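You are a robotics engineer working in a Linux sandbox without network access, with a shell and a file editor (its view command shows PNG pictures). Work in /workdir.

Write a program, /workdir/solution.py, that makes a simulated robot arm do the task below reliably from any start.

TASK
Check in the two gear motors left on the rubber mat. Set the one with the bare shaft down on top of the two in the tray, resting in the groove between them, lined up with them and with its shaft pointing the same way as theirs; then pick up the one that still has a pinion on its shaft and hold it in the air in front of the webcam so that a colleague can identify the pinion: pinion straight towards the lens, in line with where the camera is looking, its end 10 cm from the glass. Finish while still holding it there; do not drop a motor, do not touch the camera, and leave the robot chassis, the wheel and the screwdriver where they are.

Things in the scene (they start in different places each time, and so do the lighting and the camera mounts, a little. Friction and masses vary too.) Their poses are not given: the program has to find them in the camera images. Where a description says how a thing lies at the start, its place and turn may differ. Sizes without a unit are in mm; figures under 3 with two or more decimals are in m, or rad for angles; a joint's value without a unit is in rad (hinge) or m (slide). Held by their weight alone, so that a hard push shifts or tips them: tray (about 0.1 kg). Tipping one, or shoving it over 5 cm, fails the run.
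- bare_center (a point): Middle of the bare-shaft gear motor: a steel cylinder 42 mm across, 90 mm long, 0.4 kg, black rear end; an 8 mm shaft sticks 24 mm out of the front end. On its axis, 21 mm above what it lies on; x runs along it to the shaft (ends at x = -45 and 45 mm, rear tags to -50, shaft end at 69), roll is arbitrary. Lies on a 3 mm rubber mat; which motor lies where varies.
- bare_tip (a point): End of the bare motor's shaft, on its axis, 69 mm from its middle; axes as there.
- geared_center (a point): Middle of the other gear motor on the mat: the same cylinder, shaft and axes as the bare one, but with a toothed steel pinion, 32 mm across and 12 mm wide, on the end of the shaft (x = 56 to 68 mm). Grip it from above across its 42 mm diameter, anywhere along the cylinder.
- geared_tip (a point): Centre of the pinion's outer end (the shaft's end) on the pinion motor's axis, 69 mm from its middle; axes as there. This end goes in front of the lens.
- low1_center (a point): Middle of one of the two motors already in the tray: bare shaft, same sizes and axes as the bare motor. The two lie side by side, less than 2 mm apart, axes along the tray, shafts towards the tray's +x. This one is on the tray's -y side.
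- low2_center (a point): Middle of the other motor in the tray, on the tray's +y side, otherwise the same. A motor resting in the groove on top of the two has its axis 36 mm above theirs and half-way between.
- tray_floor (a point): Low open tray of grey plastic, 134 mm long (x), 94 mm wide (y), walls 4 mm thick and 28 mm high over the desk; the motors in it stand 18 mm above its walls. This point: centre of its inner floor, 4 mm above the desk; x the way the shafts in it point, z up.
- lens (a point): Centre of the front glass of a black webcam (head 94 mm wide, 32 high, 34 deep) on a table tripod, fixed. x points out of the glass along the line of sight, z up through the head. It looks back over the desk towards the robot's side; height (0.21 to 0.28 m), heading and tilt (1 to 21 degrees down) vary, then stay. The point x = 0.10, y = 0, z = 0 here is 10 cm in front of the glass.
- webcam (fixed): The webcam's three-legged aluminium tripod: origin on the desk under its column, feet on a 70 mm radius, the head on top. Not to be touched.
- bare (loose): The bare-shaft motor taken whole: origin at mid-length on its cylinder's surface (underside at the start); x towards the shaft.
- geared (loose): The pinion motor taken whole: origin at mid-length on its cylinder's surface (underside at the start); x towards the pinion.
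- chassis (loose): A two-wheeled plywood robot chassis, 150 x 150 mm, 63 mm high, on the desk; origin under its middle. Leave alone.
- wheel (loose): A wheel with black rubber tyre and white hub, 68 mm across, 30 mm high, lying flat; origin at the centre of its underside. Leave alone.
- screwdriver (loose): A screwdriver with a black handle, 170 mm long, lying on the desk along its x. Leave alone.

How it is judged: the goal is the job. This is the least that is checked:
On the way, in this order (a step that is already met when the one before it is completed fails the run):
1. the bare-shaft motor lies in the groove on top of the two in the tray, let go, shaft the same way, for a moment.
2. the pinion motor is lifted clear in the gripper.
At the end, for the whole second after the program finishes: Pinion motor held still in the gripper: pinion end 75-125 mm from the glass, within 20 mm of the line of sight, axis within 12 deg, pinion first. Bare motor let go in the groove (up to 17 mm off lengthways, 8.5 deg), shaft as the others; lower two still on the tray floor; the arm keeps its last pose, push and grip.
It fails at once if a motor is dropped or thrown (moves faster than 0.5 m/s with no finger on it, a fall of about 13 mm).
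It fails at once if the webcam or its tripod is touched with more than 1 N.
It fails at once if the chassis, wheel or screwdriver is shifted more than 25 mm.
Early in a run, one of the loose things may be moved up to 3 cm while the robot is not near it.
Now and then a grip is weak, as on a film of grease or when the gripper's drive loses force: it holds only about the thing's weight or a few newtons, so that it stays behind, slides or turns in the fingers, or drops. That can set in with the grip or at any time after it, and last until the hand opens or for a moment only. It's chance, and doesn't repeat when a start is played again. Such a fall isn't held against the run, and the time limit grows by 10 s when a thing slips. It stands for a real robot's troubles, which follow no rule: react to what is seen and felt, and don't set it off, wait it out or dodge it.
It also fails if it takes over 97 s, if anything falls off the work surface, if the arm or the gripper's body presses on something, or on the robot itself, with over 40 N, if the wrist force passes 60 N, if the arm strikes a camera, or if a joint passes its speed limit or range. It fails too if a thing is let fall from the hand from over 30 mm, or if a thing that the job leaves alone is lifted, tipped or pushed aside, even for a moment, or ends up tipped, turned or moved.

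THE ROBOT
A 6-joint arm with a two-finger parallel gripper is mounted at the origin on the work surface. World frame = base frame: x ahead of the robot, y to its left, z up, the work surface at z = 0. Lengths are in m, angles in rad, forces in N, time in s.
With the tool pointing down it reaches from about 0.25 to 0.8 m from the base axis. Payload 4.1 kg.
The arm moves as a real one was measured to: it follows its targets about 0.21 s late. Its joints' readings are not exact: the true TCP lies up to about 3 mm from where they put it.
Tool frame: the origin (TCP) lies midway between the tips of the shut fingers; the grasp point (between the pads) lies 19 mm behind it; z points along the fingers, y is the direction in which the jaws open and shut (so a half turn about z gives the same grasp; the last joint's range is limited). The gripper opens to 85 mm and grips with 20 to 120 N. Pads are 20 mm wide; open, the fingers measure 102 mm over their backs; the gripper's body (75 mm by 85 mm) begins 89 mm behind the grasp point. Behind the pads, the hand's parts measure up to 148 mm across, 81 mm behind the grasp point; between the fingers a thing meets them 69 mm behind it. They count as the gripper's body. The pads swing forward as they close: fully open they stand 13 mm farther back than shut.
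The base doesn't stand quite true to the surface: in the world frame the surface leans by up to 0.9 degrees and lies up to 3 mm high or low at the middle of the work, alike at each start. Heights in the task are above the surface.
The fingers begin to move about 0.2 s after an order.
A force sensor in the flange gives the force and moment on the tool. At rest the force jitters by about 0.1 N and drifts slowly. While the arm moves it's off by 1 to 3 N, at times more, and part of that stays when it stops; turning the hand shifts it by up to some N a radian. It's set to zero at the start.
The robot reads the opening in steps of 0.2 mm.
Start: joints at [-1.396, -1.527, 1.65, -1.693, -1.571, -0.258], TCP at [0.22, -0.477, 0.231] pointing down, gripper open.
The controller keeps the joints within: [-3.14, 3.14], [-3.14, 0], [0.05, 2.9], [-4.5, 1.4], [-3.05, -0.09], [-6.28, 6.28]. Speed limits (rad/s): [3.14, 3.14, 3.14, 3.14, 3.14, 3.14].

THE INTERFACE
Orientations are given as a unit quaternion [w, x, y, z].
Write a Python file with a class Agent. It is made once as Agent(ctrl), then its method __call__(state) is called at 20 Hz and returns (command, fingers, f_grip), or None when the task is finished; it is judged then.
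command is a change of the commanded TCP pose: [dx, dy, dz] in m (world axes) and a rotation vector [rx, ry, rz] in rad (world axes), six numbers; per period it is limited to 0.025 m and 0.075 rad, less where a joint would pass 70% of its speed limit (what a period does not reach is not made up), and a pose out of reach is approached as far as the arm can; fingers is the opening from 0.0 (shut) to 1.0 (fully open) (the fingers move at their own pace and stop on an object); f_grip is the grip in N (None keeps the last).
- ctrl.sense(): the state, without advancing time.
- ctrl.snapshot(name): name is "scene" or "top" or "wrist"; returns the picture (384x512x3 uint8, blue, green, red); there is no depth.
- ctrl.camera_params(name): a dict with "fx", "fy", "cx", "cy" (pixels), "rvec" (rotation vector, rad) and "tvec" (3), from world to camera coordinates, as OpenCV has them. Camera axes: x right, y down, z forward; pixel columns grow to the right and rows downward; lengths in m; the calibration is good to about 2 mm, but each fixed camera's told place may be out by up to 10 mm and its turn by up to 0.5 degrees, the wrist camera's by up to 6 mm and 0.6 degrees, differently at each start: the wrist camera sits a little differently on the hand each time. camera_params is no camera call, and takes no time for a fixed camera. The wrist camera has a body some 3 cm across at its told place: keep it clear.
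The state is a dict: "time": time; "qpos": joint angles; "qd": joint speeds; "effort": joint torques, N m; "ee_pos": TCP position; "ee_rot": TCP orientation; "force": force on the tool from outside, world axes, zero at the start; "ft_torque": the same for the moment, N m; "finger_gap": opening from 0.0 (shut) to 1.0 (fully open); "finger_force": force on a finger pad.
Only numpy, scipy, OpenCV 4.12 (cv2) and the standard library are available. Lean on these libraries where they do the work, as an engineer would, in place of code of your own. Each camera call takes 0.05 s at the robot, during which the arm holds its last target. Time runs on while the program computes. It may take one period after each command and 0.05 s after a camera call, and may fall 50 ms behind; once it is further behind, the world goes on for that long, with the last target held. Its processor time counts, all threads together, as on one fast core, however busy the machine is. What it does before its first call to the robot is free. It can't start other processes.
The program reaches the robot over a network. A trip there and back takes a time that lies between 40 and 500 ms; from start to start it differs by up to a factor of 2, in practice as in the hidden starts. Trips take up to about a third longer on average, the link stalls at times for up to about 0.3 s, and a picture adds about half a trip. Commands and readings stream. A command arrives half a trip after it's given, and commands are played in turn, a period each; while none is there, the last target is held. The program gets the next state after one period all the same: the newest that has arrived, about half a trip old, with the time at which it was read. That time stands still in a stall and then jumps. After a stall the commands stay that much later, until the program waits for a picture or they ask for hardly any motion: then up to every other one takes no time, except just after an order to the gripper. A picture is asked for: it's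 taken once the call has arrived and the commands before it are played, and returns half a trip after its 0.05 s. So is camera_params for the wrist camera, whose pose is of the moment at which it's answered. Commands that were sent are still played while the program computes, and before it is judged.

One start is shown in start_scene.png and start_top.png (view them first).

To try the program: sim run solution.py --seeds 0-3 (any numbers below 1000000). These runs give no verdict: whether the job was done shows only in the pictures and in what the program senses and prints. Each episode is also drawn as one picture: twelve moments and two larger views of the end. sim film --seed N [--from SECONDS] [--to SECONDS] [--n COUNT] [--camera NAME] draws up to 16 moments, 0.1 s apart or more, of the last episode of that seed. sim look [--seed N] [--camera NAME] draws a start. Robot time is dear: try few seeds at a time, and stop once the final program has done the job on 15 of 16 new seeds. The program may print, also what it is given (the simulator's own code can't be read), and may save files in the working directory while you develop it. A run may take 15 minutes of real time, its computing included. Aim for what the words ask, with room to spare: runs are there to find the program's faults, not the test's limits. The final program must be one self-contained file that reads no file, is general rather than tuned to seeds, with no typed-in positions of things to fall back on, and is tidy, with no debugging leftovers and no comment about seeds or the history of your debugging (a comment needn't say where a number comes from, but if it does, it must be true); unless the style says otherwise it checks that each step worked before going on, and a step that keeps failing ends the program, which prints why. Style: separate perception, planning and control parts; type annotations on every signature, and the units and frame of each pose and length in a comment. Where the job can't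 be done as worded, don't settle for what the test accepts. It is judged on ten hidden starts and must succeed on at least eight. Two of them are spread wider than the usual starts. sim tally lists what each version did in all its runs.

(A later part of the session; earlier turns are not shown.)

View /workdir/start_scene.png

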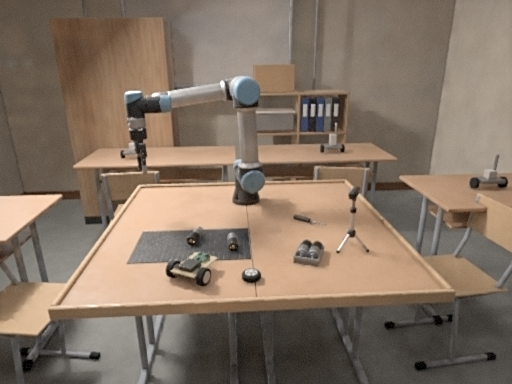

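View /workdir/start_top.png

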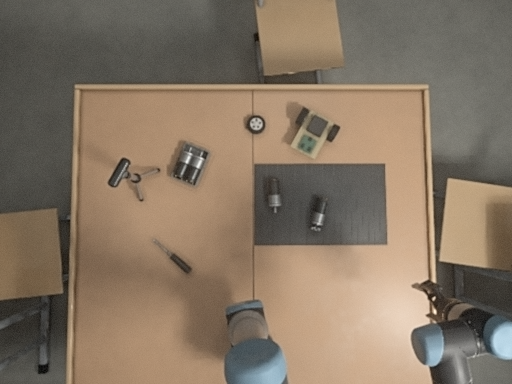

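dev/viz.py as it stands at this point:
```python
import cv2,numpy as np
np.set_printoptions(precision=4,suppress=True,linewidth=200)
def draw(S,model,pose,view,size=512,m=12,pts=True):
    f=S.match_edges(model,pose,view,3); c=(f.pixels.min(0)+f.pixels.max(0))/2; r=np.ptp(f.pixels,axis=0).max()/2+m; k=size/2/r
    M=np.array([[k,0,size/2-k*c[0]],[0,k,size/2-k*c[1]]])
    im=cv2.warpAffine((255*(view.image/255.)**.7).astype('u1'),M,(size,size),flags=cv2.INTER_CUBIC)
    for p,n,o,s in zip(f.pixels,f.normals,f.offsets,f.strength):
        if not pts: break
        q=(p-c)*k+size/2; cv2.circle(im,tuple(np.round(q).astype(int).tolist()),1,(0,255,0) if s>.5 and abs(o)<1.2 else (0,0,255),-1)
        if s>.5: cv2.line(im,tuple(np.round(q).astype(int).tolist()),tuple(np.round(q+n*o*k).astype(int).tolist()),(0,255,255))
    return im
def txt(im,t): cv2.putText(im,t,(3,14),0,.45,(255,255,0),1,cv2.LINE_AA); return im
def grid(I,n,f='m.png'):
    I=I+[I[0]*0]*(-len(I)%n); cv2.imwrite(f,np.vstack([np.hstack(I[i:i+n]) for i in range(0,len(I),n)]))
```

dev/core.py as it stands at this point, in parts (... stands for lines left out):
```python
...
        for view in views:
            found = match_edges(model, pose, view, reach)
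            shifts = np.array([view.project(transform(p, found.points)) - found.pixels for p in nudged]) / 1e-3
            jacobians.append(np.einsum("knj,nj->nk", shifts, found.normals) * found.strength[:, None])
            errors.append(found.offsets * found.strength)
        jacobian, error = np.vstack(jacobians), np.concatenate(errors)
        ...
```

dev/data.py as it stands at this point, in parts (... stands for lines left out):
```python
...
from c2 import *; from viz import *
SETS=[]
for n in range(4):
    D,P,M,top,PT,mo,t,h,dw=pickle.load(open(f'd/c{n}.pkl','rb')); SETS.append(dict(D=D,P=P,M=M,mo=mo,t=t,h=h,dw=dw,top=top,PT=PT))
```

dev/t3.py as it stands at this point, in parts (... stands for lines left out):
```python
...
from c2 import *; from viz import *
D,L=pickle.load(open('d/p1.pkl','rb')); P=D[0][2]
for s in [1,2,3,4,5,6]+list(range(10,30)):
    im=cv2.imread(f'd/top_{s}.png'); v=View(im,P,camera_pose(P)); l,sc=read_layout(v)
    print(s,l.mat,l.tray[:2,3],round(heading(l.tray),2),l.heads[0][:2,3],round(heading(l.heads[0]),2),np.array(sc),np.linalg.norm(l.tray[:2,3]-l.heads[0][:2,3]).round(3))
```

```bash
cd /workdir; cat > solution.py <<'E'
"""Stack the bare-shaft gear motor in the tray, then show the pinion motor to the webcam.

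Lengths are in m, angles in rad, forces in N and times in s, unless a comment says otherwise.
Frames: world (the robot's base), tool (TCP, z along the fingers, y across the jaws), camera (as in OpenCV),
motor (its middle, x to the shaft), tray (middle of its floor, x as the shafts in it, z up) and
lens (middle of the glass, x along the line of sight, z up).
"""
from __future__ import annotations

from dataclasses import dataclass
from functools import partial
from typing import Any, Callable, Generator, Optional, Sequence, TypeVar

import cv2
import numpy as np
from scipy.optimize import least_squares
from scipy.spatial.distance import cdist
from scipy.spatial.transform import Rotation

cv2.setNumThreads(1)

Array = np.ndarray
Pose = np.ndarray  # 4x4 rigid transform, m
Stance = np.ndarray  # the tool's x, y, z (m), yaw and forward tilt from straight down (rad), world frame
Result = TypeVar("Result")
Steps = Generator[Array, None, Result]  # yields one TCP increment (m, rad, world axes) a period

BARE, GEARED = "bare-shaft", "pinion"

# Sizes of the things, m, each in its own frame.
MOTOR_RADIUS = 0.021
MOTOR_HALF = 0.045
MOTOR_TIP = 0.069
MOTOR_SEAM = 0.0063  # x at which the dark can meets the bright gearbox
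MOTOR_NICK = 0.0385  # x of the dark line round the gearbox
TRAY_FLOOR = 0.004  # above the desk
PAIR_CENTRE = np.array([-0.0095, 0.0, MOTOR_RADIUS])  # between the two motors in the tray, tray frame
GROOVE_RISE = 0.036
HEAD_CENTRE = np.array([-0.0196, 0.0, 0.0005])  # lens frame
HEAD_HALF = np.array([0.0145, 0.0463, 0.0151])
HEAD_ROUNDING = 0.0099
# Heights above the desk at which searches begin, m.
LYING_HEIGHT = 0.023
HEAD_HEIGHT = 0.245
HUB_HEIGHT = 0.075


class Failure(Exception):
    """The job cannot go on."""


class Setback(Exception):
    """A step went wrong in a way that another try may mend."""


# ======================================================================================================================
# Geometry
# ======================================================================================================================

def make_pose(position: Sequence[float] = (0, 0, 0), yaw: float = 0.0, pitch: float = 0.0, roll: float = 0.0) -> Pose:
    """A pose from a position (m) and turns about z, then y, then x (rad)."""
    pose = np.eye(4)
    pose[:3, :3] = Rotation.from_euler("ZYX", [yaw, pitch, roll]).as_matrix()
    pose[:3, 3] = position
    return pose


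def twist_pose(twist: Array) -> Pose:
    """A pose from a position (m) followed by a rotation vector (rad)."""
    pose = np.eye(4)
    pose[:3, :3] = Rotation.from_rotvec(twist[3:]).as_matrix()
    pose[:3, 3] = twist[:3]
    return pose


def inverse(pose: Pose) -> Pose:
    return np.linalg.inv(pose)


def transform(pose: Pose, points: Array) -> Array:
    """Points (m) given in the pose's own frame, in the frame that the pose is given in."""
    return points @ pose[:3, :3].T + pose[:3, 3]


def heading(pose: Pose) -> float:
    """The turn of a pose's x axis about z, rad."""
    return float(np.arctan2(pose[1, 0], pose[0, 0]))


def unit(vectors: Array) -> Array:
    return vectors / (np.linalg.norm(vectors, axis=-1, keepdims=True) + 1e-12)


def separation(first: Pose, second: Pose) -> tuple[float, float]:
    """The distance (m) between two poses in one frame, and the angle (rad) between their x axes."""
    return (float(np.linalg.norm(first[:3, 3] - second[:3, 3])),
            float(np.arccos(np.clip(first[:3, 0] @ second[:3, 0], -1, 1))))


def is_near(first: Pose, second: Pose, distance: float, angle: float) -> bool:
    """Whether two poses in one frame agree to a distance (m) and an angle between x axes (rad)."""
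    return bool(np.all(np.less(separation(first, second), (distance, angle))))


def spread(half: float, step: float) -> Array:
    """Evenly spaced values from -half to half."""
    return np.linspace(-half, half, 2 * round(half / step) + 1)


# ======================================================================================================================
# Perception: pictures
# ======================================================================================================================

def camera_pose(params: dict[str, Any]) -> Pose:
    """The camera's told pose, world frame."""
    return inverse(twist_pose(np.r_[np.ravel(params["tvec"]), np.ravel(params["rvec"])]))


class View:
    """A picture with its camera's pose. Whatever is found in it comes out in the frame of that pose."""

    def __init__(self, image: Array, params: dict[str, Any], pose: Pose) -> None:
        self.pose = pose
        self.size = np.array(image.shape[1::-1])  # px
        self.focal = np.array([params["fx"], params["fy"]])  # px
        self.centre = np.array([params["cx"], params["cy"]])  # px
        blue, green, red = cv2.split(cv2.GaussianBlur(image.astype(np.float32), (0, 0), 0.7) + 15)
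        light = np.log((blue + green + red) / 3)
        self.channels = np.dstack([light, np.log(red / blue)])  # "light" and "warmth": both blind to exposure
        slopes = np.dstack([cv2.Sobel(light, -1, 1, 0), cv2.Sobel(light, -1, 0, 1)]) / 8
        self.slopes = slopes / (np.linalg.norm(slopes, axis=2, keepdims=True) + 0.04)  # strong edges count alike

    def project(self, points: Array) -> Array:
        """The pixels of points (m)."""
        local = transform(inverse(self.pose), points)
        return local[..., :2] / np.maximum(local[..., 2:], 1e-3) * self.focal + self.centre

    def contains(self, pixels: Array) -> Array:
        return np.all((pixels > 2) & (pixels < self.size - 3), axis=-1)

    def sample(self, pixels: Array) -> Array:
        """Light and warmth at a 2-D array of pixels."""
        return cv2.remap(self.channels, pixels.astype(np.float32), None, cv2.INTER_LINEAR,
                         borderMode=cv2.BORDER_REPLICATE)

    def at_height(self, pose: Pose, height: float) -> Pose:
        """The pose slid along its ray from the camera to another z (m)."""
        ray = pose[:3, 3] - self.pose[:3, 3]
        return make_pose(ray * (height - pose[2, 3]) / ray[2]) @ pose


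# probe(field, xs, ys): a field's values at a grid of offsets (mm, in the sought thing's frame) from every cell.
Probe = Callable[[str, Sequence[float], Sequence[float]], Array]


class PlanView:
    """A view redrawn on a level grid; height, centre, half sizes and cell size are in m, world frame."""

    def __init__(self, view: View, height: float, centre: Sequence[float], half: Sequence[float], desk_warmth: float,
                 cell: float = 0.004) -> None:
        self.height, self.cell = height, cell
        self.xy = np.dstack(np.meshgrid(*[c + spread(h, cell) for c, h in zip(centre, half)], indexing="ij"))
        self.pixels = view.project(np.dstack([self.xy, np.full(self.xy.shape[:2], height)]))
        self.seen = view.contains(self.pixels)
        light, warmth = cv2.split(cv2.GaussianBlur(view.sample(self.pixels), (0, 0), 0.002 / cell))
        self.fields = {"light": light, "warmth": warmth, "grey": np.clip((0.85 - warmth / desk_warmth) / 0.35, 0, 1)}

    def beyond(self, point: Array, radius: float) -> Array:
        """The cells more than a radius (m) from a point (m, world frame)."""
        return np.linalg.norm(self.xy - point[:2], axis=2) > radius

    def sweep(self, score: Callable[[Probe], Array], allowed: Array, count: int, apart: float = 0.025,
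              turn: float = 2 * np.pi) -> list[Pose]:
        """Score every allowed cell at all headings up to turn (rad); the best poses, some m apart, world frame."""
        margin = round(0.11 / self.cell)
        padded = {name: np.pad(field, margin, mode="edge") for name, field in self.fields.items()}
        rows, columns = self.seen.shape

        def probe(yaw: float, name: str, xs: Sequence[float], ys: Sequence[float]) -> Array:
            spots = np.add.outer(xs, 1j * np.array(ys)) * np.exp(1j * yaw) / (1000 * self.cell) + margin * (1 + 1j)
            return np.array([[padded[name][int(spot.real):, int(spot.imag):][:rows, :columns] for spot in line]
                             for line in spots.round()])

        yaws = np.arange(0, turn, np.radians(10))
        scores = np.array([score(partial(probe, yaw)) for yaw in yaws])
        best = np.where(allowed & self.seen, scores.max(axis=0), -np.inf)
        poses: list[Pose] = []
        while len(poses) < count and np.isfinite(best.max()):
            row, column = np.unravel_index(np.argmax(best), best.shape)
            poses.append(make_pose([*self.xy[row, column], self.height], yaws[scores[:, row, column].argmax()]))
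            best[~self.beyond(self.xy[row, column], apart)] = -np.inf
        return poses


def head_score(probe: Probe) -> Array:
    """A bar that is dark all through, on a lighter ground."""
    inside = probe("light", (-8, 8), (-36, -12, 12, 36)).max(axis=(0, 1))
    flanks = probe("light", (-24, 24), (-36, -22, 22, 36)).mean(axis=1)
    ends = probe("light", (-8, 8), (-56, 56)).mean(axis=(0, 1))
    return 0.7 * flanks.min(axis=0) + 0.3 * ends - inside


def tray_score(probe: Probe) -> Array:
    """A grey oblong on the desk, with gearboxes ahead of cans."""
    inside = probe("grey", (-58, 0, 58), (-40, 0, 40)).mean(axis=(0, 1))
    flanks = probe("grey", (-55, 0, 55), (-55, 55)).mean(axis=(0, 1))
    ends = probe("grey", (-75, 75), (-35, 35)).mean(axis=(0, 1))
    light = probe("light", (-40, -15, 8, 24), (-21, 21)).mean(axis=1)
    return inside - 0.5 * (flanks + ends) + 0.25 * (light[2] + light[3] - light[0] - light[1])


def motor_score(probe: Probe) -> Array:
    """A step from dark to bright steel that is just one motor wide."""
    strips = (-30, -14, -7, 0, 7, 14, 30)
    seam = probe("light", (13, 23, 34), strips).min(axis=0) - probe("light", (-32, -15, 0), strips).max(axis=0)
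    beside = np.maximum(seam[[0, -1]], 0).mean(axis=0)
    return (seam[1:-1].mean(axis=0) - beside) * probe("grey", (-30, 16, 34), (0,)).min(axis=(0, 1))


# ======================================================================================================================
# Perception: edge models
# A model maps the eye's place (m, the thing's frame) to rows of: an edge point (m, the thing's frame), the direction
# along the edge, a direction across it, and the polarity (1: lighter that way, -1: darker, 0: either).
# ======================================================================================================================

Model = Callable[[Array], Array]
X_AXIS, Y_AXIS, Z_AXIS = np.eye(3)


def edge_rows(points: Array, along: Array, across: Array, polarity: int) -> Array:
    rows = np.empty((len(points), 10))
    rows[:, :3], rows[:, 3:6], rows[:, 6:9], rows[:, 9] = points, along, across, polarity
    return rows


def line_edge(start: Sequence[float], end: Sequence[float], across: Array, count: int, polarity: int = 0) -> Array:
    return edge_rows(np.linspace(start, end, count), unit(np.subtract(end, start)), across, polarity)


def circle_edge(centre: Sequence[float], radius: float, angles: Array, polarity: int, radial: bool = True) -> Array:
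    """Points of a circle about x, at angles (rad) from z towards y; the polarity is outwards, or else along x."""
    out = np.outer(np.sin(angles), Y_AXIS) + np.outer(np.cos(angles), Z_AXIS)
    return edge_rows(centre + radius * out, np.cross(X_AXIS, out), out if radial else X_AXIS, polarity)


def near_arc(eye: Array, radius: float, x: float, count: int, polarity: int = 0) -> Array:
    """The side of a ring round the x axis that faces the eye."""
    return circle_edge((x, 0, 0), radius, np.arctan2(eye[1], eye[2]) + np.linspace(-1, 1, count), polarity, False)


def cylinder_sides(eye: Array, radius: float, start: float, end: float, count: int) -> Array:
    """The two outlines of a cylinder on the x axis."""
    angles = np.arctan2(eye[1], eye[2]) + np.array([-1, 1]) * np.arccos(min(radius / np.hypot(*eye[1:]), 1))
    return np.vstack([line_edge(row[:3] + start * X_AXIS, row[:3] + end * X_AXIS, row[6:9], count)
                      for row in circle_edge((0, 0, 0), radius, angles, 0)])


def gearbox_rings(eye: Array) -> Array:
    return np.vstack([near_arc(eye, MOTOR_RADIUS, MOTOR_SEAM, 14, 1),
                      near_arc(eye, MOTOR_RADIUS, MOTOR_NICK - 0.001, 6, -1),
                      near_arc(eye, MOTOR_RADIUS, MOTOR_NICK + 0.001, 6, 1)])


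def motor_edges(eye: Array, kind: Optional[str] = None, held: bool = False) -> Array:
    """A motor, with its shaft or pinion if the kind is known; the fingers hide the can's sides of a held one."""
    rows = [gearbox_rings(eye), cylinder_sides(eye, MOTOR_RADIUS, 0.013, 0.043, 9),
            near_arc(eye, MOTOR_RADIUS, MOTOR_HALF, 8), near_arc(eye, MOTOR_RADIUS, -MOTOR_HALF, 10)]
    if not held:
        rows.append(cylinder_sides(eye, 0.0203, -0.035, 0.003, 10))
    if kind == BARE:
        rows += [cylinder_sides(eye, 0.004, 0.053, 0.067, 6), near_arc(eye, 0.003, MOTOR_TIP, 3)]
    if kind == GEARED:
        rows += [cylinder_sides(eye, 0.0155, 0.058, 0.066, 3), near_arc(eye, 0.015, 0.056, 8),
                 near_arc(eye, 0.015, 0.068, 8)]
    return np.vstack(rows)


def pair_edges(eye: Array) -> Array:
    """The two motors in the tray, about the point between their middles."""
    rows = []
    for shift in (-0.0213 * Y_AXIS, 0.0213 * Y_AXIS):
        motor = np.vstack([gearbox_rings(eye - shift), cylinder_sides(eye - shift, 0.004, 0.053, 0.066, 5)])
        motor[:, :3] += shift
        rows.append(motor)
    return np.vstack(rows)


def tray_edges(eye: Array) -> Array:
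    """The tray's rim, leaving out each edge that has a visible wall of the same grey below it."""
    rows = []
    for side in (-1, 1):
        for axis, other, half, length in ((X_AXIS, Y_AXIS, 0.067, 0.038), (Y_AXIS, X_AXIS, 0.047, 0.058)):
            out = side * axis
            foot = 0.024 if eye @ out < half else -TRAY_FLOOR
            for middle, polarity in ((half * out + foot * Z_AXIS, 0), ((half - 0.004) * out + 0.024 * Z_AXIS, 1)):
                rows.append(line_edge(middle - length * other, middle + length * other, out, 12, polarity))
    return np.vstack(rows)


def head_edges(eye: Array) -> Array:
    """The outline of the webcam's head, a rounded box, but for its middle, where the lens and the neck stick out."""
    def surface(normals: Array) -> Array:
        return HEAD_CENTRE + np.sign(normals) * (HEAD_HALF - HEAD_ROUNDING) + HEAD_ROUNDING * normals

    sight = unit(HEAD_CENTRE - eye)
    wide = unit(Y_AXIS - sight[1] * sight)
    tall = np.cross(sight, wide)
    angles = np.linspace(-1.2, 1.2, 10)
    rows = []
    for side in (-1, 1):
        normals = side * (np.outer(np.cos(angles), wide) + np.outer(np.sin(angles), tall))
        rays = unit(surface(normals) - eye)
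        normals = unit(normals - rays * np.sum(normals * rays, axis=1, keepdims=True))
        rows.append(edge_rows(surface(normals), np.cross(rays, normals), normals, 1))
        normal = side * unit(np.cross(surface(side * unit(np.cross(sight, Y_AXIS))) - eye, Y_AXIS))
        rows += [line_edge(surface(normal) + 0.018 * way, surface(normal) + 0.034 * way, normal, 5, 1)
                 for way in (Y_AXIS, -Y_AXIS)]
    return np.vstack(rows)


def webcam_edges(eye: Array) -> Array:
    """The head's outline and, when the eye is in front of them, the dark glass, the ring round it and the lamp."""
    rows = [head_edges(eye)]
    if unit(eye)[0] > 0.35:
        full = np.linspace(0, 2 * np.pi, 24, endpoint=False)
        rows += [circle_edge((0, 0, 0), 0.0094, full, 1),
                 circle_edge((-0.0044, 0, 0), 0.0127, np.linspace(-1.1, 1.1, 10), -1),
                 circle_edge((-0.0039, 0.0321, 0.0005), 0.002, full[::3], -1)]
    return np.vstack(rows)


def finger_edges(eye: Array) -> Array:
    """The outlines of the fully open fingertips, tool frame; they are the same for any eye near the wrist camera."""
    rows = []
    for side in (-1, 1):
        inner, outer = side * 0.0434, side * 0.051
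        rows += [line_edge((-0.0097, inner, -0.016), (-0.0097, inner, -0.047), -X_AXIS, 12, 1),
                 line_edge((-0.008, inner, -0.013), (0.007, inner, -0.013), Z_AXIS, 8, 1),
                 line_edge((0.0085, outer, -0.016), (0.0085, outer, -0.045), side * Y_AXIS, 10),
                 line_edge((0.0085, side * 0.045, -0.0101), (0.0085, side * 0.048, -0.0101), Z_AXIS, 4)]
    return np.vstack(rows)


# ======================================================================================================================
# Perception: fitting a model to pictures
# ======================================================================================================================

def image_edges(model: Model, pose: Pose, view: View) -> tuple[Array, Array, Array]:
    """A posed model's edge rows, their pixels, and their unit normals in the picture."""
    edges = model(transform(inverse(pose), view.pose[:3, 3]))
    pixels, ahead, beside = (view.project(transform(pose, edges[:, :3] + 1e-4 * step))
                             for step in (0, edges[:, 3:6], edges[:, 6:9]))
    normals = unit(ahead - pixels)[:, ::-1] * [1, -1]
    normals *= np.where(np.sum(normals * (beside - pixels), axis=1, keepdims=True) < 0, -1, 1)
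    return edges, pixels, normals


def search_model(model: Model, guesses: Sequence[Pose], view: View, reach: tuple[int, int]) -> tuple[float, Pose]:
    """Slide each guess up to reach (columns, rows) over the picture; the best agreement (at most 1) and its pose."""
    shifts = np.dstack(np.meshgrid(spread(reach[0], 1), spread(reach[1], 1))).reshape(-1, 2).astype(np.float32)
    best = (-np.inf, guesses[0])
    for guess in guesses:
        edges, pixels, normals = image_edges(model, guess, view)
        slopes = cv2.remap(view.slopes, pixels.astype(np.float32) + shifts[:, None], None, cv2.INTER_LINEAR)
        nx, ny = normals.T.astype(np.float32)
        across = slopes[..., 0] * nx + slopes[..., 1] * ny
        along = slopes[..., 0] * ny - slopes[..., 1] * nx
        scores = (np.where(edges[:, 9] == 0, np.abs(across), across * edges[:, 9]) - np.abs(along)).mean(axis=1)
        if scores.max() > best[0]:
            depth = transform(inverse(view.pose) @ guess, edges[:, :3])[:, 2].mean()  # m
            slide = view.pose[:3, :2] @ (shifts[scores.argmax()] / view.focal * depth)
            best = (float(scores.max()), make_pose(slide) @ guess)
    return best


@dataclass
class Matches:
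    points: Array  # m, the thing's frame
    pixels: Array  # where the model puts them
    normals: Array
    offsets: Array  # px along the normals to the edges in the picture
    weights: Array  # 0 to 1, by the strength of those edges


def match_edges(model: Model, pose: Pose, view: View, reach: float) -> Matches:
    """Look up to reach (px) to either side of each of the model's edge points for an edge in the picture."""
    edges, pixels, normals = image_edges(model, pose, view)
    steps = spread(reach + 1, 0.5)
    probes = pixels[:, None] + steps[:, None] * normals[:, None]
    along = normals[:, None, ::-1] * [1, -1]
    profiles = np.mean([view.sample(probes + shift * along) for shift in (-1.5, 0, 1.5)], axis=0)
    brightness = np.exp(profiles[..., 0])  # the logarithm would move an edge to its dark side
    profiles[..., 0] = brightness / brightness.mean(axis=1, keepdims=True)
    slopes = profiles[:, 2:] - profiles[:, :-2]
    polarity = edges[:, 9:]
    response = np.where(polarity == 0, np.linalg.norm(slopes, axis=2), np.maximum(polarity * slopes[..., 0], 0))
    left, middle, right = response[:, :-2], response[:, 1:-1], response[:, 2:]
    peaks = middle * (middle >= np.maximum(left, right))
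    places = steps[2:-2] + 0.25 * np.clip((right - left) / np.maximum(2 * middle - left - right, 1e-6), -1, 1)
    best = np.arange(len(edges)), np.argmax(np.sqrt(peaks) * np.exp(-0.5 * (places / reach) ** 2), axis=1)
    weights = np.clip(peaks[best] / 0.06, 0, 1) * view.contains(pixels)
    return Matches(edges[:, :3], pixels, normals, places[best], weights)


def fit_model(model: Model, guess: Pose, views: Sequence[View], leeway: Sequence[float],
              reaches: Sequence[float] = (3, 2, 2)) -> Pose:
    """Refine a pose. Leeway: how far the guess may be out along (m) and about (rad) each of its own axes."""
    state = np.zeros(6)  # in units of the leeway
    for reach in reaches:
        pose = guess @ twist_pose(state * leeway)
        nudged = [guess @ twist_pose((state + 1e-3 * axis) * leeway) for axis in np.eye(6)]
        jacobians, errors = [np.eye(6)], [-state]
        for view in views:
            found = match_edges(model, pose, view, reach)
            rates = np.array([view.project(transform(other, found.points)) - found.pixels for other in nudged]) / 1e-3
            jacobians.append(np.einsum("knj,nj->nk", rates, found.normals) * found.weights[:, None])
            errors.append(found.offsets * found.weights)
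        jacobian, error = np.vstack(jacobians), np.concatenate(errors)
        state += least_squares(lambda step: jacobian @ step - error, np.zeros(6), lambda step: jacobian,
                               loss="cauchy", f_scale=0.3 * reach, max_nfev=10).x
    return guess @ twist_pose(state * leeway)


def agreement(model: Model, pose: Pose, view: View) -> float:
    """How well the picture's edges follow the posed model: about 0 by chance, at most 1."""
    return search_model(model, [pose], view, (1, 1))[0]


def turned(pose: Pose, half: float, step: float) -> list[Pose]:
    """The pose turned about the vertical through it, by up to half (rad) either way."""
    pivot = make_pose(pose[:3, 3])
    return [pivot @ make_pose(yaw=yaw) @ inverse(pivot) @ pose for yaw in spread(half, step)]


# ======================================================================================================================
# Perception: the things
# ======================================================================================================================

WORK_CENTRE, WORK_HALF = (0.5, 0.0), (0.35, 0.65)  # the area searched in the top picture, m, world frame
BASE_RADIUS = 0.25  # m; nothing nearer the base axis can be reached
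MOTOR_AGREEMENT = 0.24
PINION_TEETH = 0.2


@dataclass
class Layout:
    """What the top camera shows, to a centimetre or two."""
    desk_warmth: float
    mat: Array  # its middle, m, world frame
    tray: Pose  # world frame
    lenses: list[Pose]  # where the webcam's lens may be, likeliest first, world frame


@dataclass
class Motor:
    pose: Pose  # world frame
    agreement: float
    teeth: float  # how much the end of its shaft looks like a pinion

    @property
    def kind(self) -> str:
        return GEARED if self.teeth > PINION_TEETH else BARE


def largest_blob(mask: Array, least_width: int) -> Array:
    opened = cv2.morphologyEx(mask.astype(np.uint8), cv2.MORPH_OPEN, np.ones((least_width, least_width)))
    count, labels, stats, _ = cv2.connectedComponentsWithStats(opened)
    if count < 2:
        raise Failure("the top picture does not show the desk and the mat")
    return labels == 1 + np.argmax(stats[1:, cv2.CC_STAT_AREA])


def hull_mask(pixels: Array, shape: Sequence[int]) -> Array:
    return cv2.fillConvexPoly(np.zeros(shape, np.uint8), cv2.convexHull(pixels.astype(np.int32)), 1)


def read_layout(top: View, hand: Array) -> Layout:
    """Find the mat, the tray and the webcam. The hand (m, world frame) is as dark as the webcam and is left out."""
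    warmth = float(np.percentile(PlanView(top, 0.0, WORK_CENTRE, WORK_HALF, 1.0).fields["warmth"], 70))
    plan, hubs, heads = (PlanView(top, height, WORK_CENTRE, WORK_HALF, warmth)
                         for height in (LYING_HEIGHT, HUB_HEIGHT, HEAD_HEIGHT))
    light, grey = plan.fields["light"], plan.fields["grey"]
    wood = largest_blob(grey < 0.5, 7)
    desk = (hull_mask(np.argwhere(wood)[:, ::-1], wood.shape) > 0) & plan.beyond(np.zeros(2), BASE_RADIUS)
    mat = largest_blob(desk & (grey > 0.5) & (light < np.median(light[desk]) - 0.1), 15)
    middle = np.array(cv2.minAreaRect(plan.xy[mat].astype(np.float32))[0])
    tray = plan.sweep(tray_score, desk, 1)[0]
    tray[2, 3] = TRAY_FLOOR

    # The head is seen against the desk, and the tripod's dark hub stands right below it.
    backdrop = cv2.dilate(hull_mask(plan.pixels[desk], top.size[::-1]), np.ones((7, 7)))
    free = cv2.erode((desk & ~mat).astype(np.uint8), np.ones((13, 13)))
    free &= cv2.remap(backdrop, heads.pixels.astype(np.float32), None, cv2.INTER_NEAREST)
    free = (free > 0) & plan.beyond(tray[:3, 3], 0.08) & plan.beyond(hand, 0.15)
    hub = cv2.dilate(cv2.morphologyEx(hubs.fields["light"], cv2.MORPH_BLACKHAT, np.ones((13, 13))), np.ones((9, 9)))
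    ranked = []
    for head in heads.sweep(lambda probe: head_score(probe) + 0.5 * np.minimum(hub, 0.5), free, 8, 0.05, np.pi):
        faces_away = head[:2, 0] @ (middle / 2 - head[:2, 3]) < 0
        lens = head @ make_pose(yaw=np.pi * faces_away, pitch=np.radians(11)) @ make_pose(-HEAD_CENTRE)
        guesses = [top.at_height(pose, HEAD_HEIGHT + rise) for pose in turned(lens, 0.16, 0.08) for rise in (-0.03, 0.03)]
        ranked.append((search_model(head_edges, guesses, top, (3, 3))[0], lens))
    return Layout(warmth, middle, tray, [lens for _, lens in sorted(ranked, key=lambda entry: -entry[0])])


def calibrate_mount(view: View) -> Optional[Pose]:
    """The wrist camera's true pose in the tool frame, from a view of the open fingers with its told pose there."""
    score, hand = search_model(finger_edges, [make_pose(z * Z_AXIS) for z in spread(0.006, 0.003)], view, (15, 15))
    hand = fit_model(finger_edges, hand, [view], (0.005, 0.005, 0.005, 0.003, 0.003, 0.005))
    return inverse(hand) @ view.pose if score > 0.35 else None


def find_head(view: View, guess: Pose) -> Optional[Pose]:
    """The lens's pose (world frame), but for its tilt, from a view from above."""
    guesses = [view.at_height(pose, guess[2, 3] + rise)
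               for pose in turned(guess, 0.24, 0.08) for rise in spread(0.045, 0.015)]
    lens = search_model(head_edges, guesses, view, (30, 30))[1]
    lens = fit_model(head_edges, lens, [view], (0.02, 0.02, 0.02, 0, 0, 0.2), (4, 3, 2))
    return lens if agreement(head_edges, lens, view) > 0.45 else None


def find_lens(views: Sequence[View], guess: Pose) -> Optional[Pose]:
    """The lens's pose (world frame) from several views, the last of them from in front."""
    guesses = [guess @ make_pose(HEAD_CENTRE) @ make_pose(pitch=pitch) @ make_pose(-HEAD_CENTRE)
               for pitch in spread(0.24, 0.04)]
    lens = search_model(webcam_edges, guesses, views[-1], (8, 16))[1]
    lens = fit_model(webcam_edges, lens, views[-1:], (0.01, 0.01, 0.01, 0, 0.1, 0.01))
    lens = fit_model(webcam_edges, lens, views, (0.02, 0.02, 0.02, 0.005, 0.1, 0.1), (6, 4, 3, 2, 2))
    return lens if min(agreement(webcam_edges, lens, view) for view in views) > 0.35 else None


def find_tray(view: View, guess: Pose) -> Optional[Pose]:
    """The tray's pose, world frame."""
    tray = search_model(tray_edges, turned(guess, 0.4, 0.04), view, (30, 30))[1]
    tray = fit_model(tray_edges, tray, [view], (0.01, 0.01, 0.005, 0, 0, 0.1))
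    return tray if agreement(tray_edges, tray, view) > 0.3 else None


def find_groove(view: View, tray: Pose) -> Optional[Pose]:
    """The pose (world frame) of a motor resting on the two in the tray, with its shaft as theirs."""
    guesses = [tray @ make_pose(yaw=yaw) @ make_pose(PAIR_CENTRE) for yaw in (0, np.pi)]
    score, pair = search_model(pair_edges, guesses, view, (2, 6))
    pair = fit_model(pair_edges, view.at_height(pair, guesses[0][2, 3]), [view], (0.005, 0.001, 0, 0, 0, 0.003))
    return pair @ make_pose(GROOVE_RISE * Z_AXIS) if score > 0.25 else None


def pinion_teeth(view: View, pose: Pose) -> float:
    """The strength of the edges beside the end of a motor's shaft, where only a pinion has any."""
    eye = transform(inverse(pose), view.pose[:3, 3])
    angles = np.arctan2(eye[1], eye[2]) + np.outer((-1, 1), np.linspace(0.5, 1.2, 8)).ravel()
    points = np.array([circle_edge((x, 0, 0), 0.015, angles, 0)[:, :3] for x in np.linspace(0.056, 0.068, 7)])
    slopes = cv2.remap(view.slopes, view.project(transform(pose, points)).astype(np.float32), None, cv2.INTER_LINEAR)
    return float((np.linalg.norm(slopes, axis=2) ** 2).reshape(7, 2, 8).mean(axis=(0, 2)).min())


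def measure_motor(view: View, guess: Pose) -> Motor:
    """Fit a level motor near a guess (world frame)."""
    reach = round(0.012 * view.focal[0] / separation(view.pose, guess)[0])  # px
    pose = search_model(motor_edges, turned(guess, 0.42, 0.06), view, (reach, reach))[1]
    pose = fit_model(motor_edges, view.at_height(pose, guess[2, 3]), [view], (0.01, 0.01, 0.003, 0, 0, 0.1))
    return Motor(pose, agreement(motor_edges, pose, view), pinion_teeth(view, pose))


def over_tray(points: Array, tray: Pose, margin: float = 0.0) -> Array:
    """Whether points (x and y in m, world frame) lie within a margin (m) of the tray's outline."""
    local = (points[..., :2] - tray[:2, 3]) @ tray[:2, :2]
    return np.all(np.abs(local) < np.array([0.067, 0.047]) + margin, axis=-1)


def find_motors(view: View, centre: Array, half: Sequence[float], tray: Pose, desk_warmth: float) -> list[Motor]:
    """The motors lying on the desk or on top of the tray in an area (m, world frame), clearest first."""
    floor = PlanView(view, LYING_HEIGHT, centre[:2], half, desk_warmth)
    found = [measure_motor(view, guess) for guess in floor.sweep(motor_score, ~over_tray(floor.xy, tray), 6)]
    found = [motor for motor in found if not over_tray(motor.pose[:2, 3], tray)]
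    pair = tray @ make_pose(PAIR_CENTRE)
    if np.all(np.abs(tray[:2, 3] - centre[:2]) < np.add(half, 0.04)):
        stack = PlanView(view, pair[2, 3] + GROOVE_RISE, tray[:2, 3], (0.08, 0.08), desk_warmth)
        lower = [view.at_height(pair @ make_pose(side * MOTOR_RADIUS * Y_AXIS), stack.height) for side in (-1, 1)]
        for guess in stack.sweep(motor_score, over_tray(stack.xy, tray), 4, 0.015):
            motor = measure_motor(view, guess)
            if over_tray(motor.pose[:2, 3], tray) and not any(is_near(motor.pose, low, 0.012, 0.2) for low in lower):
                found.append(motor)
    motors: list[Motor] = []
    for motor in sorted(found, key=lambda motor: -motor.agreement):
        if motor.agreement > MOTOR_AGREEMENT and all(separation(motor.pose, m.pose)[0] > 0.04 for m in motors):
            motors.append(motor)
    return motors


def find_newcomers(before: View, after: View, desk_warmth: float) -> list[Pose]:
    """Poses (world frame) of what looks most like a motor where two top pictures differ."""
    old, new = (PlanView(view, LYING_HEIGHT, WORK_CENTRE, WORK_HALF, desk_warmth) for view in (before, after))
    change = cv2.blur(np.abs(new.fields["light"] - old.fields["light"]), (9, 9))
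    return new.sweep(motor_score, (change > 0.15) & new.beyond(np.zeros(2), BASE_RADIUS), 3, 0.15)


def find_held(view: View, kind: str, expected: Pose) -> Optional[Pose]:
    """A gripped motor's pose in the tool frame; between the pads it can only slide and pitch."""
    model = partial(motor_edges, kind=kind, held=True)
    for pitches, sinks, rows in ((spread(0.06, 0.06), (0.0,), 8), (spread(0.9, 0.06), (0.0, 0.006, 0.012), 25)):
        guesses = [make_pose(sink * Z_AXIS) @ expected @ make_pose(pitch=pitch) for pitch in pitches for sink in sinks]
        pose = search_model(model, guesses, view, (2, rows))[1]
        pose = fit_model(model, pose, [view], (0.005, 0.001, 0.005, 0, 0.1, 0.005), (3, 3, 2, 2))
        if agreement(model, pose, view) > 0.33:
            return pose
    return None


# ======================================================================================================================
# Planning
# ======================================================================================================================

GRIP_DEPTH = 0.012  # m from a gripped motor's axis on to the TCP; the fingertips stay clear of the motors below it
HOVER = 0.085  # m from the grip up to where the wrist camera looks at a motor
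CARRY_HEIGHT = {BARE: 0.088, GEARED: 0.115}  # the TCP's z, m, world frame; the second clears the finished stack
OVER_WEBCAM = 0.34  # the TCP's z, m, world frame
SHOW_DISTANCE = 0.10  # m from the glass to the pinion's end
WEBCAM_MARGIN = 0.02  # m
NOMINAL_HOLD = make_pose(-GRIP_DEPTH * Z_AXIS, roll=np.pi)  # the motor in the tool frame

# Balls (x, y, z, radius; m, tool frame) that cover the fingers, the hand, the wrist and the wrist camera.
HAND_BALLS = np.array([(0, side * y, z, radius) for side in (-1, 1)
                       for y, z, radius in ((0.04, -0.02, 0.016), (0.046, -0.055, 0.022), (0.05, -0.1, 0.028))]
                      + [(0, 0, z, 0.048) for z in (-0.125, -0.16, -0.2)] + [(0, 0, z, 0.06) for z in (-0.26, -0.31)]
                      + [(0.081, -0.016, -0.195, 0.028)])
LOAD_BALLS = np.array([(x, 0, -GRIP_DEPTH, 0.024) for x in (-0.035, 0.0, 0.03, 0.055)])


def stance_pose(stance: Stance) -> Pose:
    return make_pose(stance[:3], stance[3], -stance[4], np.pi)


def pose_stance(pose: Pose) -> Stance:
    """The stance of a tool pose (world frame), with a yaw that keeps the last joint well inside its range."""
    yaw = np.arctan2(pose[0, 1], -pose[1, 1])
    return np.r_[pose[:3, 3], yaw + 2 * np.pi * (yaw < 0.5 - np.pi), np.arctan2(pose[2, 0], -pose[2, 2])]


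def raised(stance: Stance, rise: float) -> Stance:
    """The stance moved up by rise (m)."""
    return stance + [0, 0, rise, 0, 0]


def at_least(stance: Stance, height: float) -> Stance:
    """The stance moved up, if it is lower, to a height (m, world frame)."""
    return raised(stance, max(height - stance[2], 0))


def holding_stance(motor: Pose, hold: Pose = NOMINAL_HOLD) -> Stance:
    """The stance that puts a motor, held as given (tool frame), at a pose in the world frame."""
    stance = pose_stance(motor @ inverse(hold))
    stance[:3] += motor[:3, 3] - (stance_pose(stance) @ hold)[:3, 3]
    return stance


def looking_stance(target: Array, mount: Pose, yaw: float, tilt: float, distance: float) -> Stance:
    """The stance that has a target (m, world frame) some m from the wrist camera, in the clear above the fingers."""
    stance = np.array([0, 0, 0, yaw, tilt])
    stance[:3] = target - transform(stance_pose(stance) @ mount, distance * unit(np.array([0, -0.25, 1])))
    return pose_stance(stance_pose(stance))


def showing_pose(lens: Pose) -> Pose:
    """The pose of the pinion motor on show, world frame."""
    return lens @ make_pose((SHOW_DISTANCE + MOTOR_TIP) * X_AXIS, yaw=np.pi)


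class Planner:
    """Keeps the hand clear of the webcam, whose lens pose is given in the world frame."""

    def __init__(self, lens: Pose) -> None:
        self.column = transform(lens, HEAD_CENTRE)  # its top, m, world frame
        head = [(*transform(lens, HEAD_CENTRE + y * Y_AXIS), 0.022) for y in spread(0.032, 0.016)]
        # The legs may point anywhere, so the tripod's foot counts as a cone.
        tripod = [(*self.column[:2], z, max(0.018, 0.06 - 0.6 * z)) for z in np.arange(0, self.column[2], 0.02)]
        self.balls = np.array(head + tripod)  # x, y, z, radius; m, world frame

    def clearance(self, stance: Stance, loaded: bool = False) -> float:
        """The least distance (m) from the hand, and a motor in it, to the webcam."""
        hand = np.vstack([HAND_BALLS, LOAD_BALLS]) if loaded else HAND_BALLS
        centres = transform(stance_pose(stance), hand[:, :3])
        return float((cdist(centres, self.balls[:, :3]) - hand[:, 3:] - self.balls[:, 3]).min())

    def backed_off(self, stance: Stance, distance: float) -> Stance:
        """The stance moved level away from the webcam by a distance (m)."""
        return stance + np.r_[distance * unit(stance[:2] - self.column[:2]), 0, 0, 0]

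    def kept_clear(self, stance: Stance) -> Stance:
        """A stance to look from, backed off as far as is needed."""
        while self.clearance(stance) < WEBCAM_MARGIN:
            stance = self.backed_off(stance, 0.005)
        return stance

    def route(self, start: Stance, goal: Stance, loaded: bool) -> list[Stance]:
        """Waypoints to the goal: straight if that is clear, else round the webcam or over it."""
        options = [[goal]]
        for distance in (0.05, 0.12):
            ends = [self.backed_off(end, distance) for end in (start, goal)]
            options += [[ends[0], goal], [ends[1], goal], [*ends, goal]]
        options.append([at_least(end, OVER_WEBCAM) for end in ends] + [goal])
        options[-1].insert(0, ends[0])
        options[-1].insert(-1, ends[1])
        needed = min(1.5 * WEBCAM_MARGIN, self.clearance(start, loaded) - 0.002, self.clearance(goal, loaded) - 0.002)
        for option in options:
            path = np.vstack([np.linspace(a, b, 25) for a, b in zip([start, *option], option)])
            if np.hypot(path[:, 0], path[:, 1]).min() > BASE_RADIUS and all(
                    self.clearance(stance, loaded) > needed for stance in path):
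                return option
        raise Failure("there is no way past the webcam")


# ======================================================================================================================
# Control
# ======================================================================================================================

PERIOD = 0.05  # s
FULL_GAP = 0.085  # m
APPROACH_GAP = 0.064  # m
GRIP_FORCE = 80.0
FREE_SPEED, LOADED_SPEED, NEAR_SPEED, TOUCH_SPEED = 0.4, 0.25, 0.1, 0.006  # m/s
TURN_SPEED = 1.35  # rad/s
TOUCH_FORCE = 3.0
HOLD_STILL = np.zeros(6)


class Arm:
    """Motion and gripping. Each action is a generator that takes one step a period."""

    def __init__(self, state: dict[str, Any]) -> None:
        self.state = state
        self.target: Stance = pose_stance(self.pose)  # the sum of the commands sent
        self.opening = 1.0
        self.loaded = False

    @property
    def pose(self) -> Pose:
        """The tool's measured pose, world frame."""
        w, x, y, z = self.state["ee_rot"]
        return twist_pose(np.r_[self.state["ee_pos"], Rotation.from_quat([x, y, z, w]).as_rotvec()])

    @property
    def gap(self) -> float:
        """The opening between the pads, m."""
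        return self.state["finger_gap"] * FULL_GAP

    @property
    def has_motor(self) -> bool:
        return abs(self.gap - 2 * MOTOR_RADIUS) < 0.005

    @property
    def grips_firmly(self) -> bool:
        return self.state["finger_force"] > 0.25 * GRIP_FORCE

    def step(self, stance: Stance) -> Steps[None]:
        """Command a stance for one period, and notice a motor leaving the fingers."""
        turn = Rotation.from_matrix(stance_pose(stance)[:3, :3] @ stance_pose(self.target)[:3, :3].T)
        command = np.r_[stance[:3] - self.target[:3], turn.as_rotvec()]
        self.target = stance
        yield command
        if self.loaded and not self.has_motor:
            self.loaded = False
            raise Setback("the motor slipped out of the fingers")

    def wait_until(self, done: Callable[[], bool], limit: float) -> Steps[bool]:
        """Hold still for at most limit (s); whether the condition came true."""
        deadline = self.state["time"] + limit
        while not done() and self.state["time"] < deadline:
            yield from self.step(self.target)
        return done()

    def pause(self, duration: float) -> Steps[None]:
        yield from self.wait_until(lambda: False, duration)

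    def path(self, waypoints: Sequence[Stance], speed: float) -> Array:
        """A stance for each period, through the waypoints at a speed (m/s), with soft starts, corners and stops."""
        moves = []
        for change in np.diff([self.target, *waypoints], axis=0):
            duration = np.hypot(np.linalg.norm(change[:3]) / speed, np.linalg.norm(change[3:]) / TURN_SPEED)
            count = int(duration / PERIOD) + 1
            moves += [change / count] * count
        window = np.hanning(9)[1:-1]
        return self.target + np.cumsum(np.apply_along_axis(np.convolve, 0, moves, window / window.sum()), axis=0)

    def at_target(self) -> bool:
        error = inverse(stance_pose(self.target)) @ self.pose
        return np.linalg.norm(error[:3, 3]) < 0.0015 and Rotation.from_matrix(error[:3, :3]).magnitude() < 0.008

    def move(self, waypoints: Sequence[Stance], speed: float) -> Steps[None]:
        """Go through the waypoints and wait to arrive; motion that the controller cut short is made up."""
        for _ in range(3):
            for stance in self.path(waypoints, speed):
                yield from self.step(stance)
            if (yield from self.wait_until(self.at_target, 1.6)):
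                return
            self.resume_from_rest()
            waypoints = waypoints[-1:]
        raise Failure("the arm cannot reach its goal")

    def resume_from_rest(self) -> None:
        """Take the pose in which the arm has come to rest for the commanded one."""
        measured = pose_stance(self.pose)
        measured[3] += 2 * np.pi * round((self.target[3] - measured[3]) / (2 * np.pi))
        self.target = measured

    def lower(self, goal: Stance, speed: float, force: float) -> Steps[bool]:
        """Go down to the goal at a speed (m/s) unless the tool is pushed up by a force (N); whether it was."""
        rest = self.state["force"][2]
        path = self.path([goal], speed)
        for stance in [*path, *[goal] * 30]:
            yield from self.step(stance)
            if self.state["force"][2] - rest > force:
                height = self.state["ee_pos"][2]  # the commands have run ahead of this by the arm's lag
                while abs(height - self.target[2]) > 1e-6:
                    yield from self.step(raised(self.target, min(height - self.target[2], 0.02)))
                return True
            if stance is goal and self.at_target():
                break
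        return False

    def set_gap(self, gap: float) -> None:
        """Order an opening, m."""
        self.opening = gap / FULL_GAP

    def grip(self) -> Steps[None]:
        self.set_gap(0.0)
        yield from self.wait_until(lambda: self.gap < 0.03 or (self.has_motor and self.grips_firmly), 2.0)
        yield from self.pause(0.2)
        if not (self.has_motor and self.grips_firmly):
            raise Setback("the fingers did not get a firm grip")
        self.loaded = True

    def release(self) -> Steps[None]:
        self.loaded = False
        self.set_gap(APPROACH_GAP)
        if not (yield from self.wait_until(lambda: self.gap > APPROACH_GAP - 0.006, 3.0)):
            raise Failure("the fingers do not open")


# ======================================================================================================================
# The job
# ======================================================================================================================

TRIES = 5
SURVEY_DISTANCE = 0.46  # m from the wrist camera
WEBCAM_LOOKS = ((0.55, 0.24), (1.0, 0.23))  # the tool's tilt (rad) and the camera's distance (m)


class Job:
    """The order of the work, and what has been found out so far."""

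    def __init__(self, ctrl: Any, arm: Arm) -> None:
        self.ctrl, self.arm = ctrl, arm
        self.top = self.top_view()
        self.layout = read_layout(self.top, arm.state["ee_pos"])
        self.optics = ctrl.camera_params("wrist")
        self.mount = inverse(arm.pose) @ camera_pose(self.optics)  # the wrist camera, tool frame
        self.tray = self.layout.tray  # world frame
        self.groove = self.tray @ make_pose(PAIR_CENTRE + GROOVE_RISE * Z_AXIS)  # world frame
        self.lens = self.layout.lenses[0]  # world frame
        self.planner = Planner(self.lens)
        self.motors: dict[str, Pose] = {}  # where each was last seen lying, world frame
        self.stacked = False

    def run(self) -> Steps[None]:
        yield from self.survey_mat()
        yield from self.measure_webcam()
        yield from self.measure_tray()
        for _ in range(TRIES):
            try:
                if not self.stacked:
                    yield from self.stack_bare_motor()
                yield from self.show_pinion_motor()
                return
            except Setback as setback:
                print(f"{self.arm.state['time']:.1f} s: {setback}")
                yield from self.recover()
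        raise Failure(f"still going wrong after {TRIES} tries")

    # Looking

    def top_view(self) -> View:
        params = self.ctrl.camera_params("top")
        return View(self.ctrl.snapshot("top"), params, camera_pose(params))

    def wrist_view(self, tool_frame: bool = False) -> View:
        """A wrist picture, in the world frame or else the tool frame."""
        image = self.ctrl.snapshot("wrist")
        self.arm.state = self.ctrl.sense()
        return View(image, self.optics, self.mount if tool_frame else self.arm.pose @ self.mount)

    def travel(self, goal: Stance) -> Steps[None]:
        route = self.planner.route(self.arm.target, goal, self.arm.loaded)
        yield from self.arm.move(route, LOADED_SPEED if self.arm.loaded else FREE_SPEED)

    def look_from(self, stance: Stance) -> Steps[View]:
        self.arm.set_gap(FULL_GAP)
        yield from self.travel(self.planner.kept_clear(stance))
        return self.wrist_view()

    def motors_in(self, view: View, centre: Array, half: Sequence[float]) -> list[Motor]:
        return find_motors(view, centre, half, self.tray, self.layout.desk_warmth)

    def survey_mat(self) -> Steps[None]:
        """Calibrate the wrist camera against the fingers, and see which motor lies where."""
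        mount = calibrate_mount(self.wrist_view(tool_frame=True))
        view = yield from self.look_from(looking_stance(np.r_[self.layout.mat, 0], self.mount, 0, 0, SURVEY_DISTANCE))
        mount = calibrate_mount(self.wrist_view(tool_frame=True)) if mount is None else mount
        if mount is None:
            raise Failure("the wrist camera does not show the fingers")
        self.mount, view.pose = mount, view.pose @ inverse(self.mount) @ mount
        motors = self.motors_in(view, self.layout.mat, (0.16, 0.24))[:2]
        if len(motors) == 2:
            self.motors = {kind: m.pose for kind, m in zip((BARE, GEARED), sorted(motors, key=lambda m: m.teeth))}

    def measure_webcam(self) -> Steps[None]:
        for guess in self.layout.lenses[:4]:
            above = looking_stance(guess[:3, 3], self.mount, heading(guess) + np.pi, 0.1, 0.29)
            yield from self.arm.move([at_least(stance, OVER_WEBCAM) for stance in (self.arm.target, above)], FREE_SPEED)
            views = [self.wrist_view()]
            head = find_head(views[0], guess)
            if head is None:
                continue
            self.planner = Planner(head)
            for tilt, distance in WEBCAM_LOOKS:
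                stance = looking_stance(head[:3, 3], self.mount, heading(head) + np.pi, tilt, distance)
                views.append((yield from self.look_from(stance)))
            lens = find_lens(views, head)
            if lens is not None:
                self.lens, self.planner = lens, Planner(lens)
                return
            yield from self.travel(at_least(above, OVER_WEBCAM))
        raise Failure("the webcam's lens was not found")

    def measure_tray(self) -> Steps[None]:
        for rise in (0.075, 0.1, 0.125):
            view = yield from self.look_from(raised(holding_stance(self.groove @ make_pose(-0.015 * X_AXIS)), rise))
            tray = find_tray(view, self.tray)
            groove = None if tray is None else find_groove(view, tray)
            if groove is not None:
                self.groove = groove
                self.tray = tray if separation(tray, groove)[1] < 1 else tray @ make_pose(yaw=np.pi)
                return
        raise Failure("the tray with its two motors was not found")

    def check_stack(self) -> Steps[None]:
        """See whether the bare motor lies in the groove."""
        view = yield from self.look_from(raised(holding_stance(self.groove), HOVER))
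        motor = measure_motor(view, self.groove)
        offset = np.abs(transform(inverse(self.groove), motor.pose[:3, 3]))  # m, along, across and above the groove
        self.stacked = bool(motor.agreement > MOTOR_AGREEMENT and np.all(offset < (0.01, 0.007, 0.01))
                            and separation(motor.pose, self.groove)[1] < np.radians(5))
        if self.stacked:
            self.motors[BARE] = motor.pose

    def sighted(self, view: View, centre: Array, half: Sequence[float], kind: str) -> Optional[Pose]:
        """Note the motors that a view shows in an area (m, world frame); the pose of one of the kind, if any."""
        poses = {motor.kind: motor.pose for motor in reversed(self.motors_in(view, centre, half))}
        self.motors.update(poses)
        return poses.get(kind)

    def search(self, kind: str) -> Steps[Pose]:
        """Look for a motor below the hand, then wherever the top picture has changed; its pose, world frame."""
        spots = [self.arm.target[:2]]
        for index in range(5):
            if index == 1:
                yield from self.travel(np.array([BASE_RADIUS, -0.4, OVER_WEBCAM, 0, 0]))
                spots += [pose[:2, 3] for pose in find_newcomers(self.top, self.top_view(), self.layout.desk_warmth)]
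                spots.append(self.layout.mat)
            if index < len(spots):
                stance = looking_stance(np.r_[spots[index], 0], self.mount, 0, 0, SURVEY_DISTANCE)
                pose = self.sighted((yield from self.look_from(stance)), spots[index], (0.2, 0.32), kind)
                if pose is not None:
                    return pose
        raise Failure(f"the {kind} motor was not found")

    def locate(self, kind: str) -> Steps[Pose]:
        """Hover over a motor until it is seen right below the hand; its pose, world frame."""
        for _ in range(TRIES):
            guess = self.motors.pop(kind) if kind in self.motors else (yield from self.search(kind))
            self.motors.pop(kind, None)
            view = yield from self.look_from(raised(holding_stance(guess), HOVER))
            pose = self.sighted(view, guess[:2, 3], (0.07, 0.07), kind)
            if pose is not None and is_near(pose, guess, 0.012, 0.15):
                return pose
        raise Failure(f"the {kind} motor could not be located")

    def check_hold(self, kind: str, expected: Pose) -> Optional[Pose]:
        """The held motor's pose in the tool frame, if the wrist camera can make it out."""
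        return find_held(self.wrist_view(tool_frame=True), kind, expected)

    # Handling

    def pick(self, kind: str) -> Steps[Pose]:
        """Grip a motor and lift it; its pose in the tool frame."""
        motor = yield from self.locate(kind)
        grip = holding_stance(motor)
        if min(self.planner.clearance(raised(grip, rise)) for rise in np.linspace(0, HOVER, 6)) < 0.003:
            raise Failure(f"the {kind} motor lies too close to the webcam to be gripped")
        self.arm.set_gap(APPROACH_GAP)
        yield from self.arm.move([raised(grip, 0.055), raised(grip, 0.04)], 2 * NEAR_SPEED)
        if (yield from self.arm.lower(grip, 0.5 * NEAR_SPEED, 10.0)):
            raise Setback("the fingers met something beside the motor")
        yield from self.arm.grip()
        yield from self.arm.move([at_least(raised(grip, 0.04), CARRY_HEIGHT[kind])], NEAR_SPEED)
        hold = self.check_hold(kind, NOMINAL_HOLD)
        if hold is None or not is_near(hold, NOMINAL_HOLD, 0.007, 0.12) or not self.arm.grips_firmly:
            yield from self.put_back(kind, hold)
        return hold

    def set_down(self, motor: Pose, hold: Pose) -> Steps[None]:
        """Lower the held motor to a pose (world frame) until it is felt to rest, and let go."""
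        stance = holding_stance(motor, hold)
        yield from self.arm.move([raised(stance, 0.006)], NEAR_SPEED)
        yield from self.arm.pause(0.15)
        if not (yield from self.arm.lower(raised(stance, -0.008), TOUCH_SPEED, TOUCH_FORCE)):
            if self.arm.grips_firmly:
                print("no contact was felt; letting go just below the expected height")
        yield from self.arm.pause(0.2)
        yield from self.arm.release()
        yield from self.arm.move([raised(self.arm.target, 0.045)], NEAR_SPEED)

    def put_back(self, kind: str, hold: Optional[Pose]) -> Steps[None]:
        """Lay a badly held motor where it came from, so that it can be gripped afresh."""
        hold = NOMINAL_HOLD if hold is None else hold
        yield from self.travel(at_least(raised(holding_stance(self.motors[kind], hold), 0.04), CARRY_HEIGHT[kind]))
        yield from self.set_down(self.motors[kind], hold)
        raise Setback("the motor had shifted in the fingers and was put back")

    def stack_bare_motor(self) -> Steps[None]:
        hold = yield from self.pick(BARE)
        yield from self.travel(at_least(raised(holding_stance(self.groove, hold), 0.035), CARRY_HEIGHT[BARE]))
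        hold = self.check_hold(BARE, hold)
        if hold is None or not is_near(hold, NOMINAL_HOLD, 0.015, 0.3):
            yield from self.put_back(BARE, hold)
        yield from self.set_down(self.groove, hold)
        del self.motors[BARE]
        yield from self.check_stack()
        if not self.stacked:
            raise Setback("the bare-shaft motor does not lie in the groove")

    def show_pinion_motor(self) -> Steps[None]:
        hold = yield from self.pick(GEARED)
        goal = showing_pose(self.lens)
        for _ in range(3):
            yield from self.travel(holding_stance(goal, hold))
            hold = self.check_hold(GEARED, hold)
            if hold is None or not is_near(hold, NOMINAL_HOLD, 0.015, 0.3) or not self.arm.grips_firmly:
                break
            if is_near(self.arm.pose @ hold, goal, 0.003, 0.04):
                return
        yield from self.put_back(GEARED, hold)

    def recover(self) -> Steps[None]:
        """Open the hand, rise clear, and see to the stack if a motor may have fallen on it."""
        yield from self.arm.release()
        yield from self.arm.move([at_least(self.arm.target, 0.115)], 2 * NEAR_SPEED)
        if np.linalg.norm(self.arm.target[:2] - self.groove[:2, 3]) < 0.15:
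            yield from self.check_stack()


class Agent:
    def __init__(self, ctrl: Any) -> None:
        self.ctrl = ctrl
        self.arm = Arm(ctrl.sense())
        self.steps = self.work()

    def work(self) -> Steps[None]:
        try:
            yield from Job(self.ctrl, self.arm).run()
            print("Done: the bare-shaft motor is stacked and the pinion is held in front of the webcam.")
        except Failure as failure:
            print(f"Stopped: {failure}.")

    def __call__(self, state: dict[str, Any]) -> Optional[tuple[Array, float, float]]:
        """The TCP increment (m, rad, world axes), opening (0 to 1) and grip (N), or None when finished."""
        self.arm.state = state
        command = next(self.steps, None)
        return None if command is None else (command, self.arm.opening, GRIP_FORCE)
E
cat > dev/data.py <<'E'
import sys; sys.path.insert(0,'dev'); sys.path.insert(0,'.')
import pickle,time,glob
import solution as S
from solution import *; from viz import *
_i=S.View.__init__
def init(s,im,*a): _i(s,im,*a); s.image=im
S.View.__init__=init
SETS=[]
for n in range(4):
    D,P,M,top,PT,mo,t,h,dw=pickle.load(open(f'd/c{n}.pkl','rb')); SETS.append(dict(D=D,P=P,M=M,mo=mo,t=t,h=h,dw=dw,top=top,PT=PT))
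E
sed -i 's/f.strength/f.weights/' dev/viz.py
cat > dev/t8.py <<'E'
from data import *
I=[]
def T(f,*a):
    t=time.process_time(); r=f(*a); print('   ',f.__name__,round(time.process_time()-t,2),'s'); return r
for s in SETS:
    D,P=s['D'],s['P']; top=View(s['top'],s['PT'],camera_pose(s['PT'])); l=T(read_layout,top,np.array([.22,-.477])); print([p[:2,3] for p in l.lenses[:3]])
    M=T(calibrate_mount,View(D[0][1],P,s['M'])); V=[View(d[1],P,d[2]@M) for d in D]
    for m in T(find_motors,V[1],l.mat,(.16,.24),l.tray,l.desk_warmth): print(m.pose[:3,3],round(heading(m.pose),3),round(m.agreement,2),round(m.teeth,2)); I.append(draw(S,motor_edges,m.pose,V[1],300,20))
    for k in (0,1):
      for m in T(find_motors,V[2+k],s['mo'][k][:2,3],(.07,.07),l.tray,l.desk_warmth): print(m.pose[:3,3],round(heading(m.pose),3),round(m.agreement,2),round(m.teeth,2))
    t=T(find_tray,V[4],l.tray); g=find_groove(V[4],t); pr=g@make_pose((0,0,-.036)); print(t[:3,3],agreement(tray_edges,t,V[4]),(inverse(t)@g)[:3,3],agreement(pair_edges,pr,V[4]))
    I+=[draw(S,tray_edges,t,V[4],300),draw(S,pair_edges,pr,V[4],300,30)]
    h=T(find_head,V[5],s['h'])
    if h is None: continue
    print(h[:3,3],agreement(head_edges,h,V[5]))
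    for ks in ((5,7),(5,8),(5,6,7),(5,6,8),(5,6,7,9,10,8)):
        vs=[V[k] for k in ks]; p=find_lens(vs,h); print(ks,p[:3,3],Rotation.from_matrix(p[:3,:3]).as_euler('ZYX',degrees=True),np.array([agreement(webcam_edges,p,v) for v in vs]))
grid(I,4)
P=SETS[0]['PT']
for s in [1,2,3,4,5,6]+list(range(10,30)):
    l=read_layout(View(cv2.imread(f'd/top_{s}.png'),P,camera_pose(P)),np.array([.22,-.477])); print(s,[p[:2,3] for p in l.lenses[:3]])
E
python3 dev/t8.py
```

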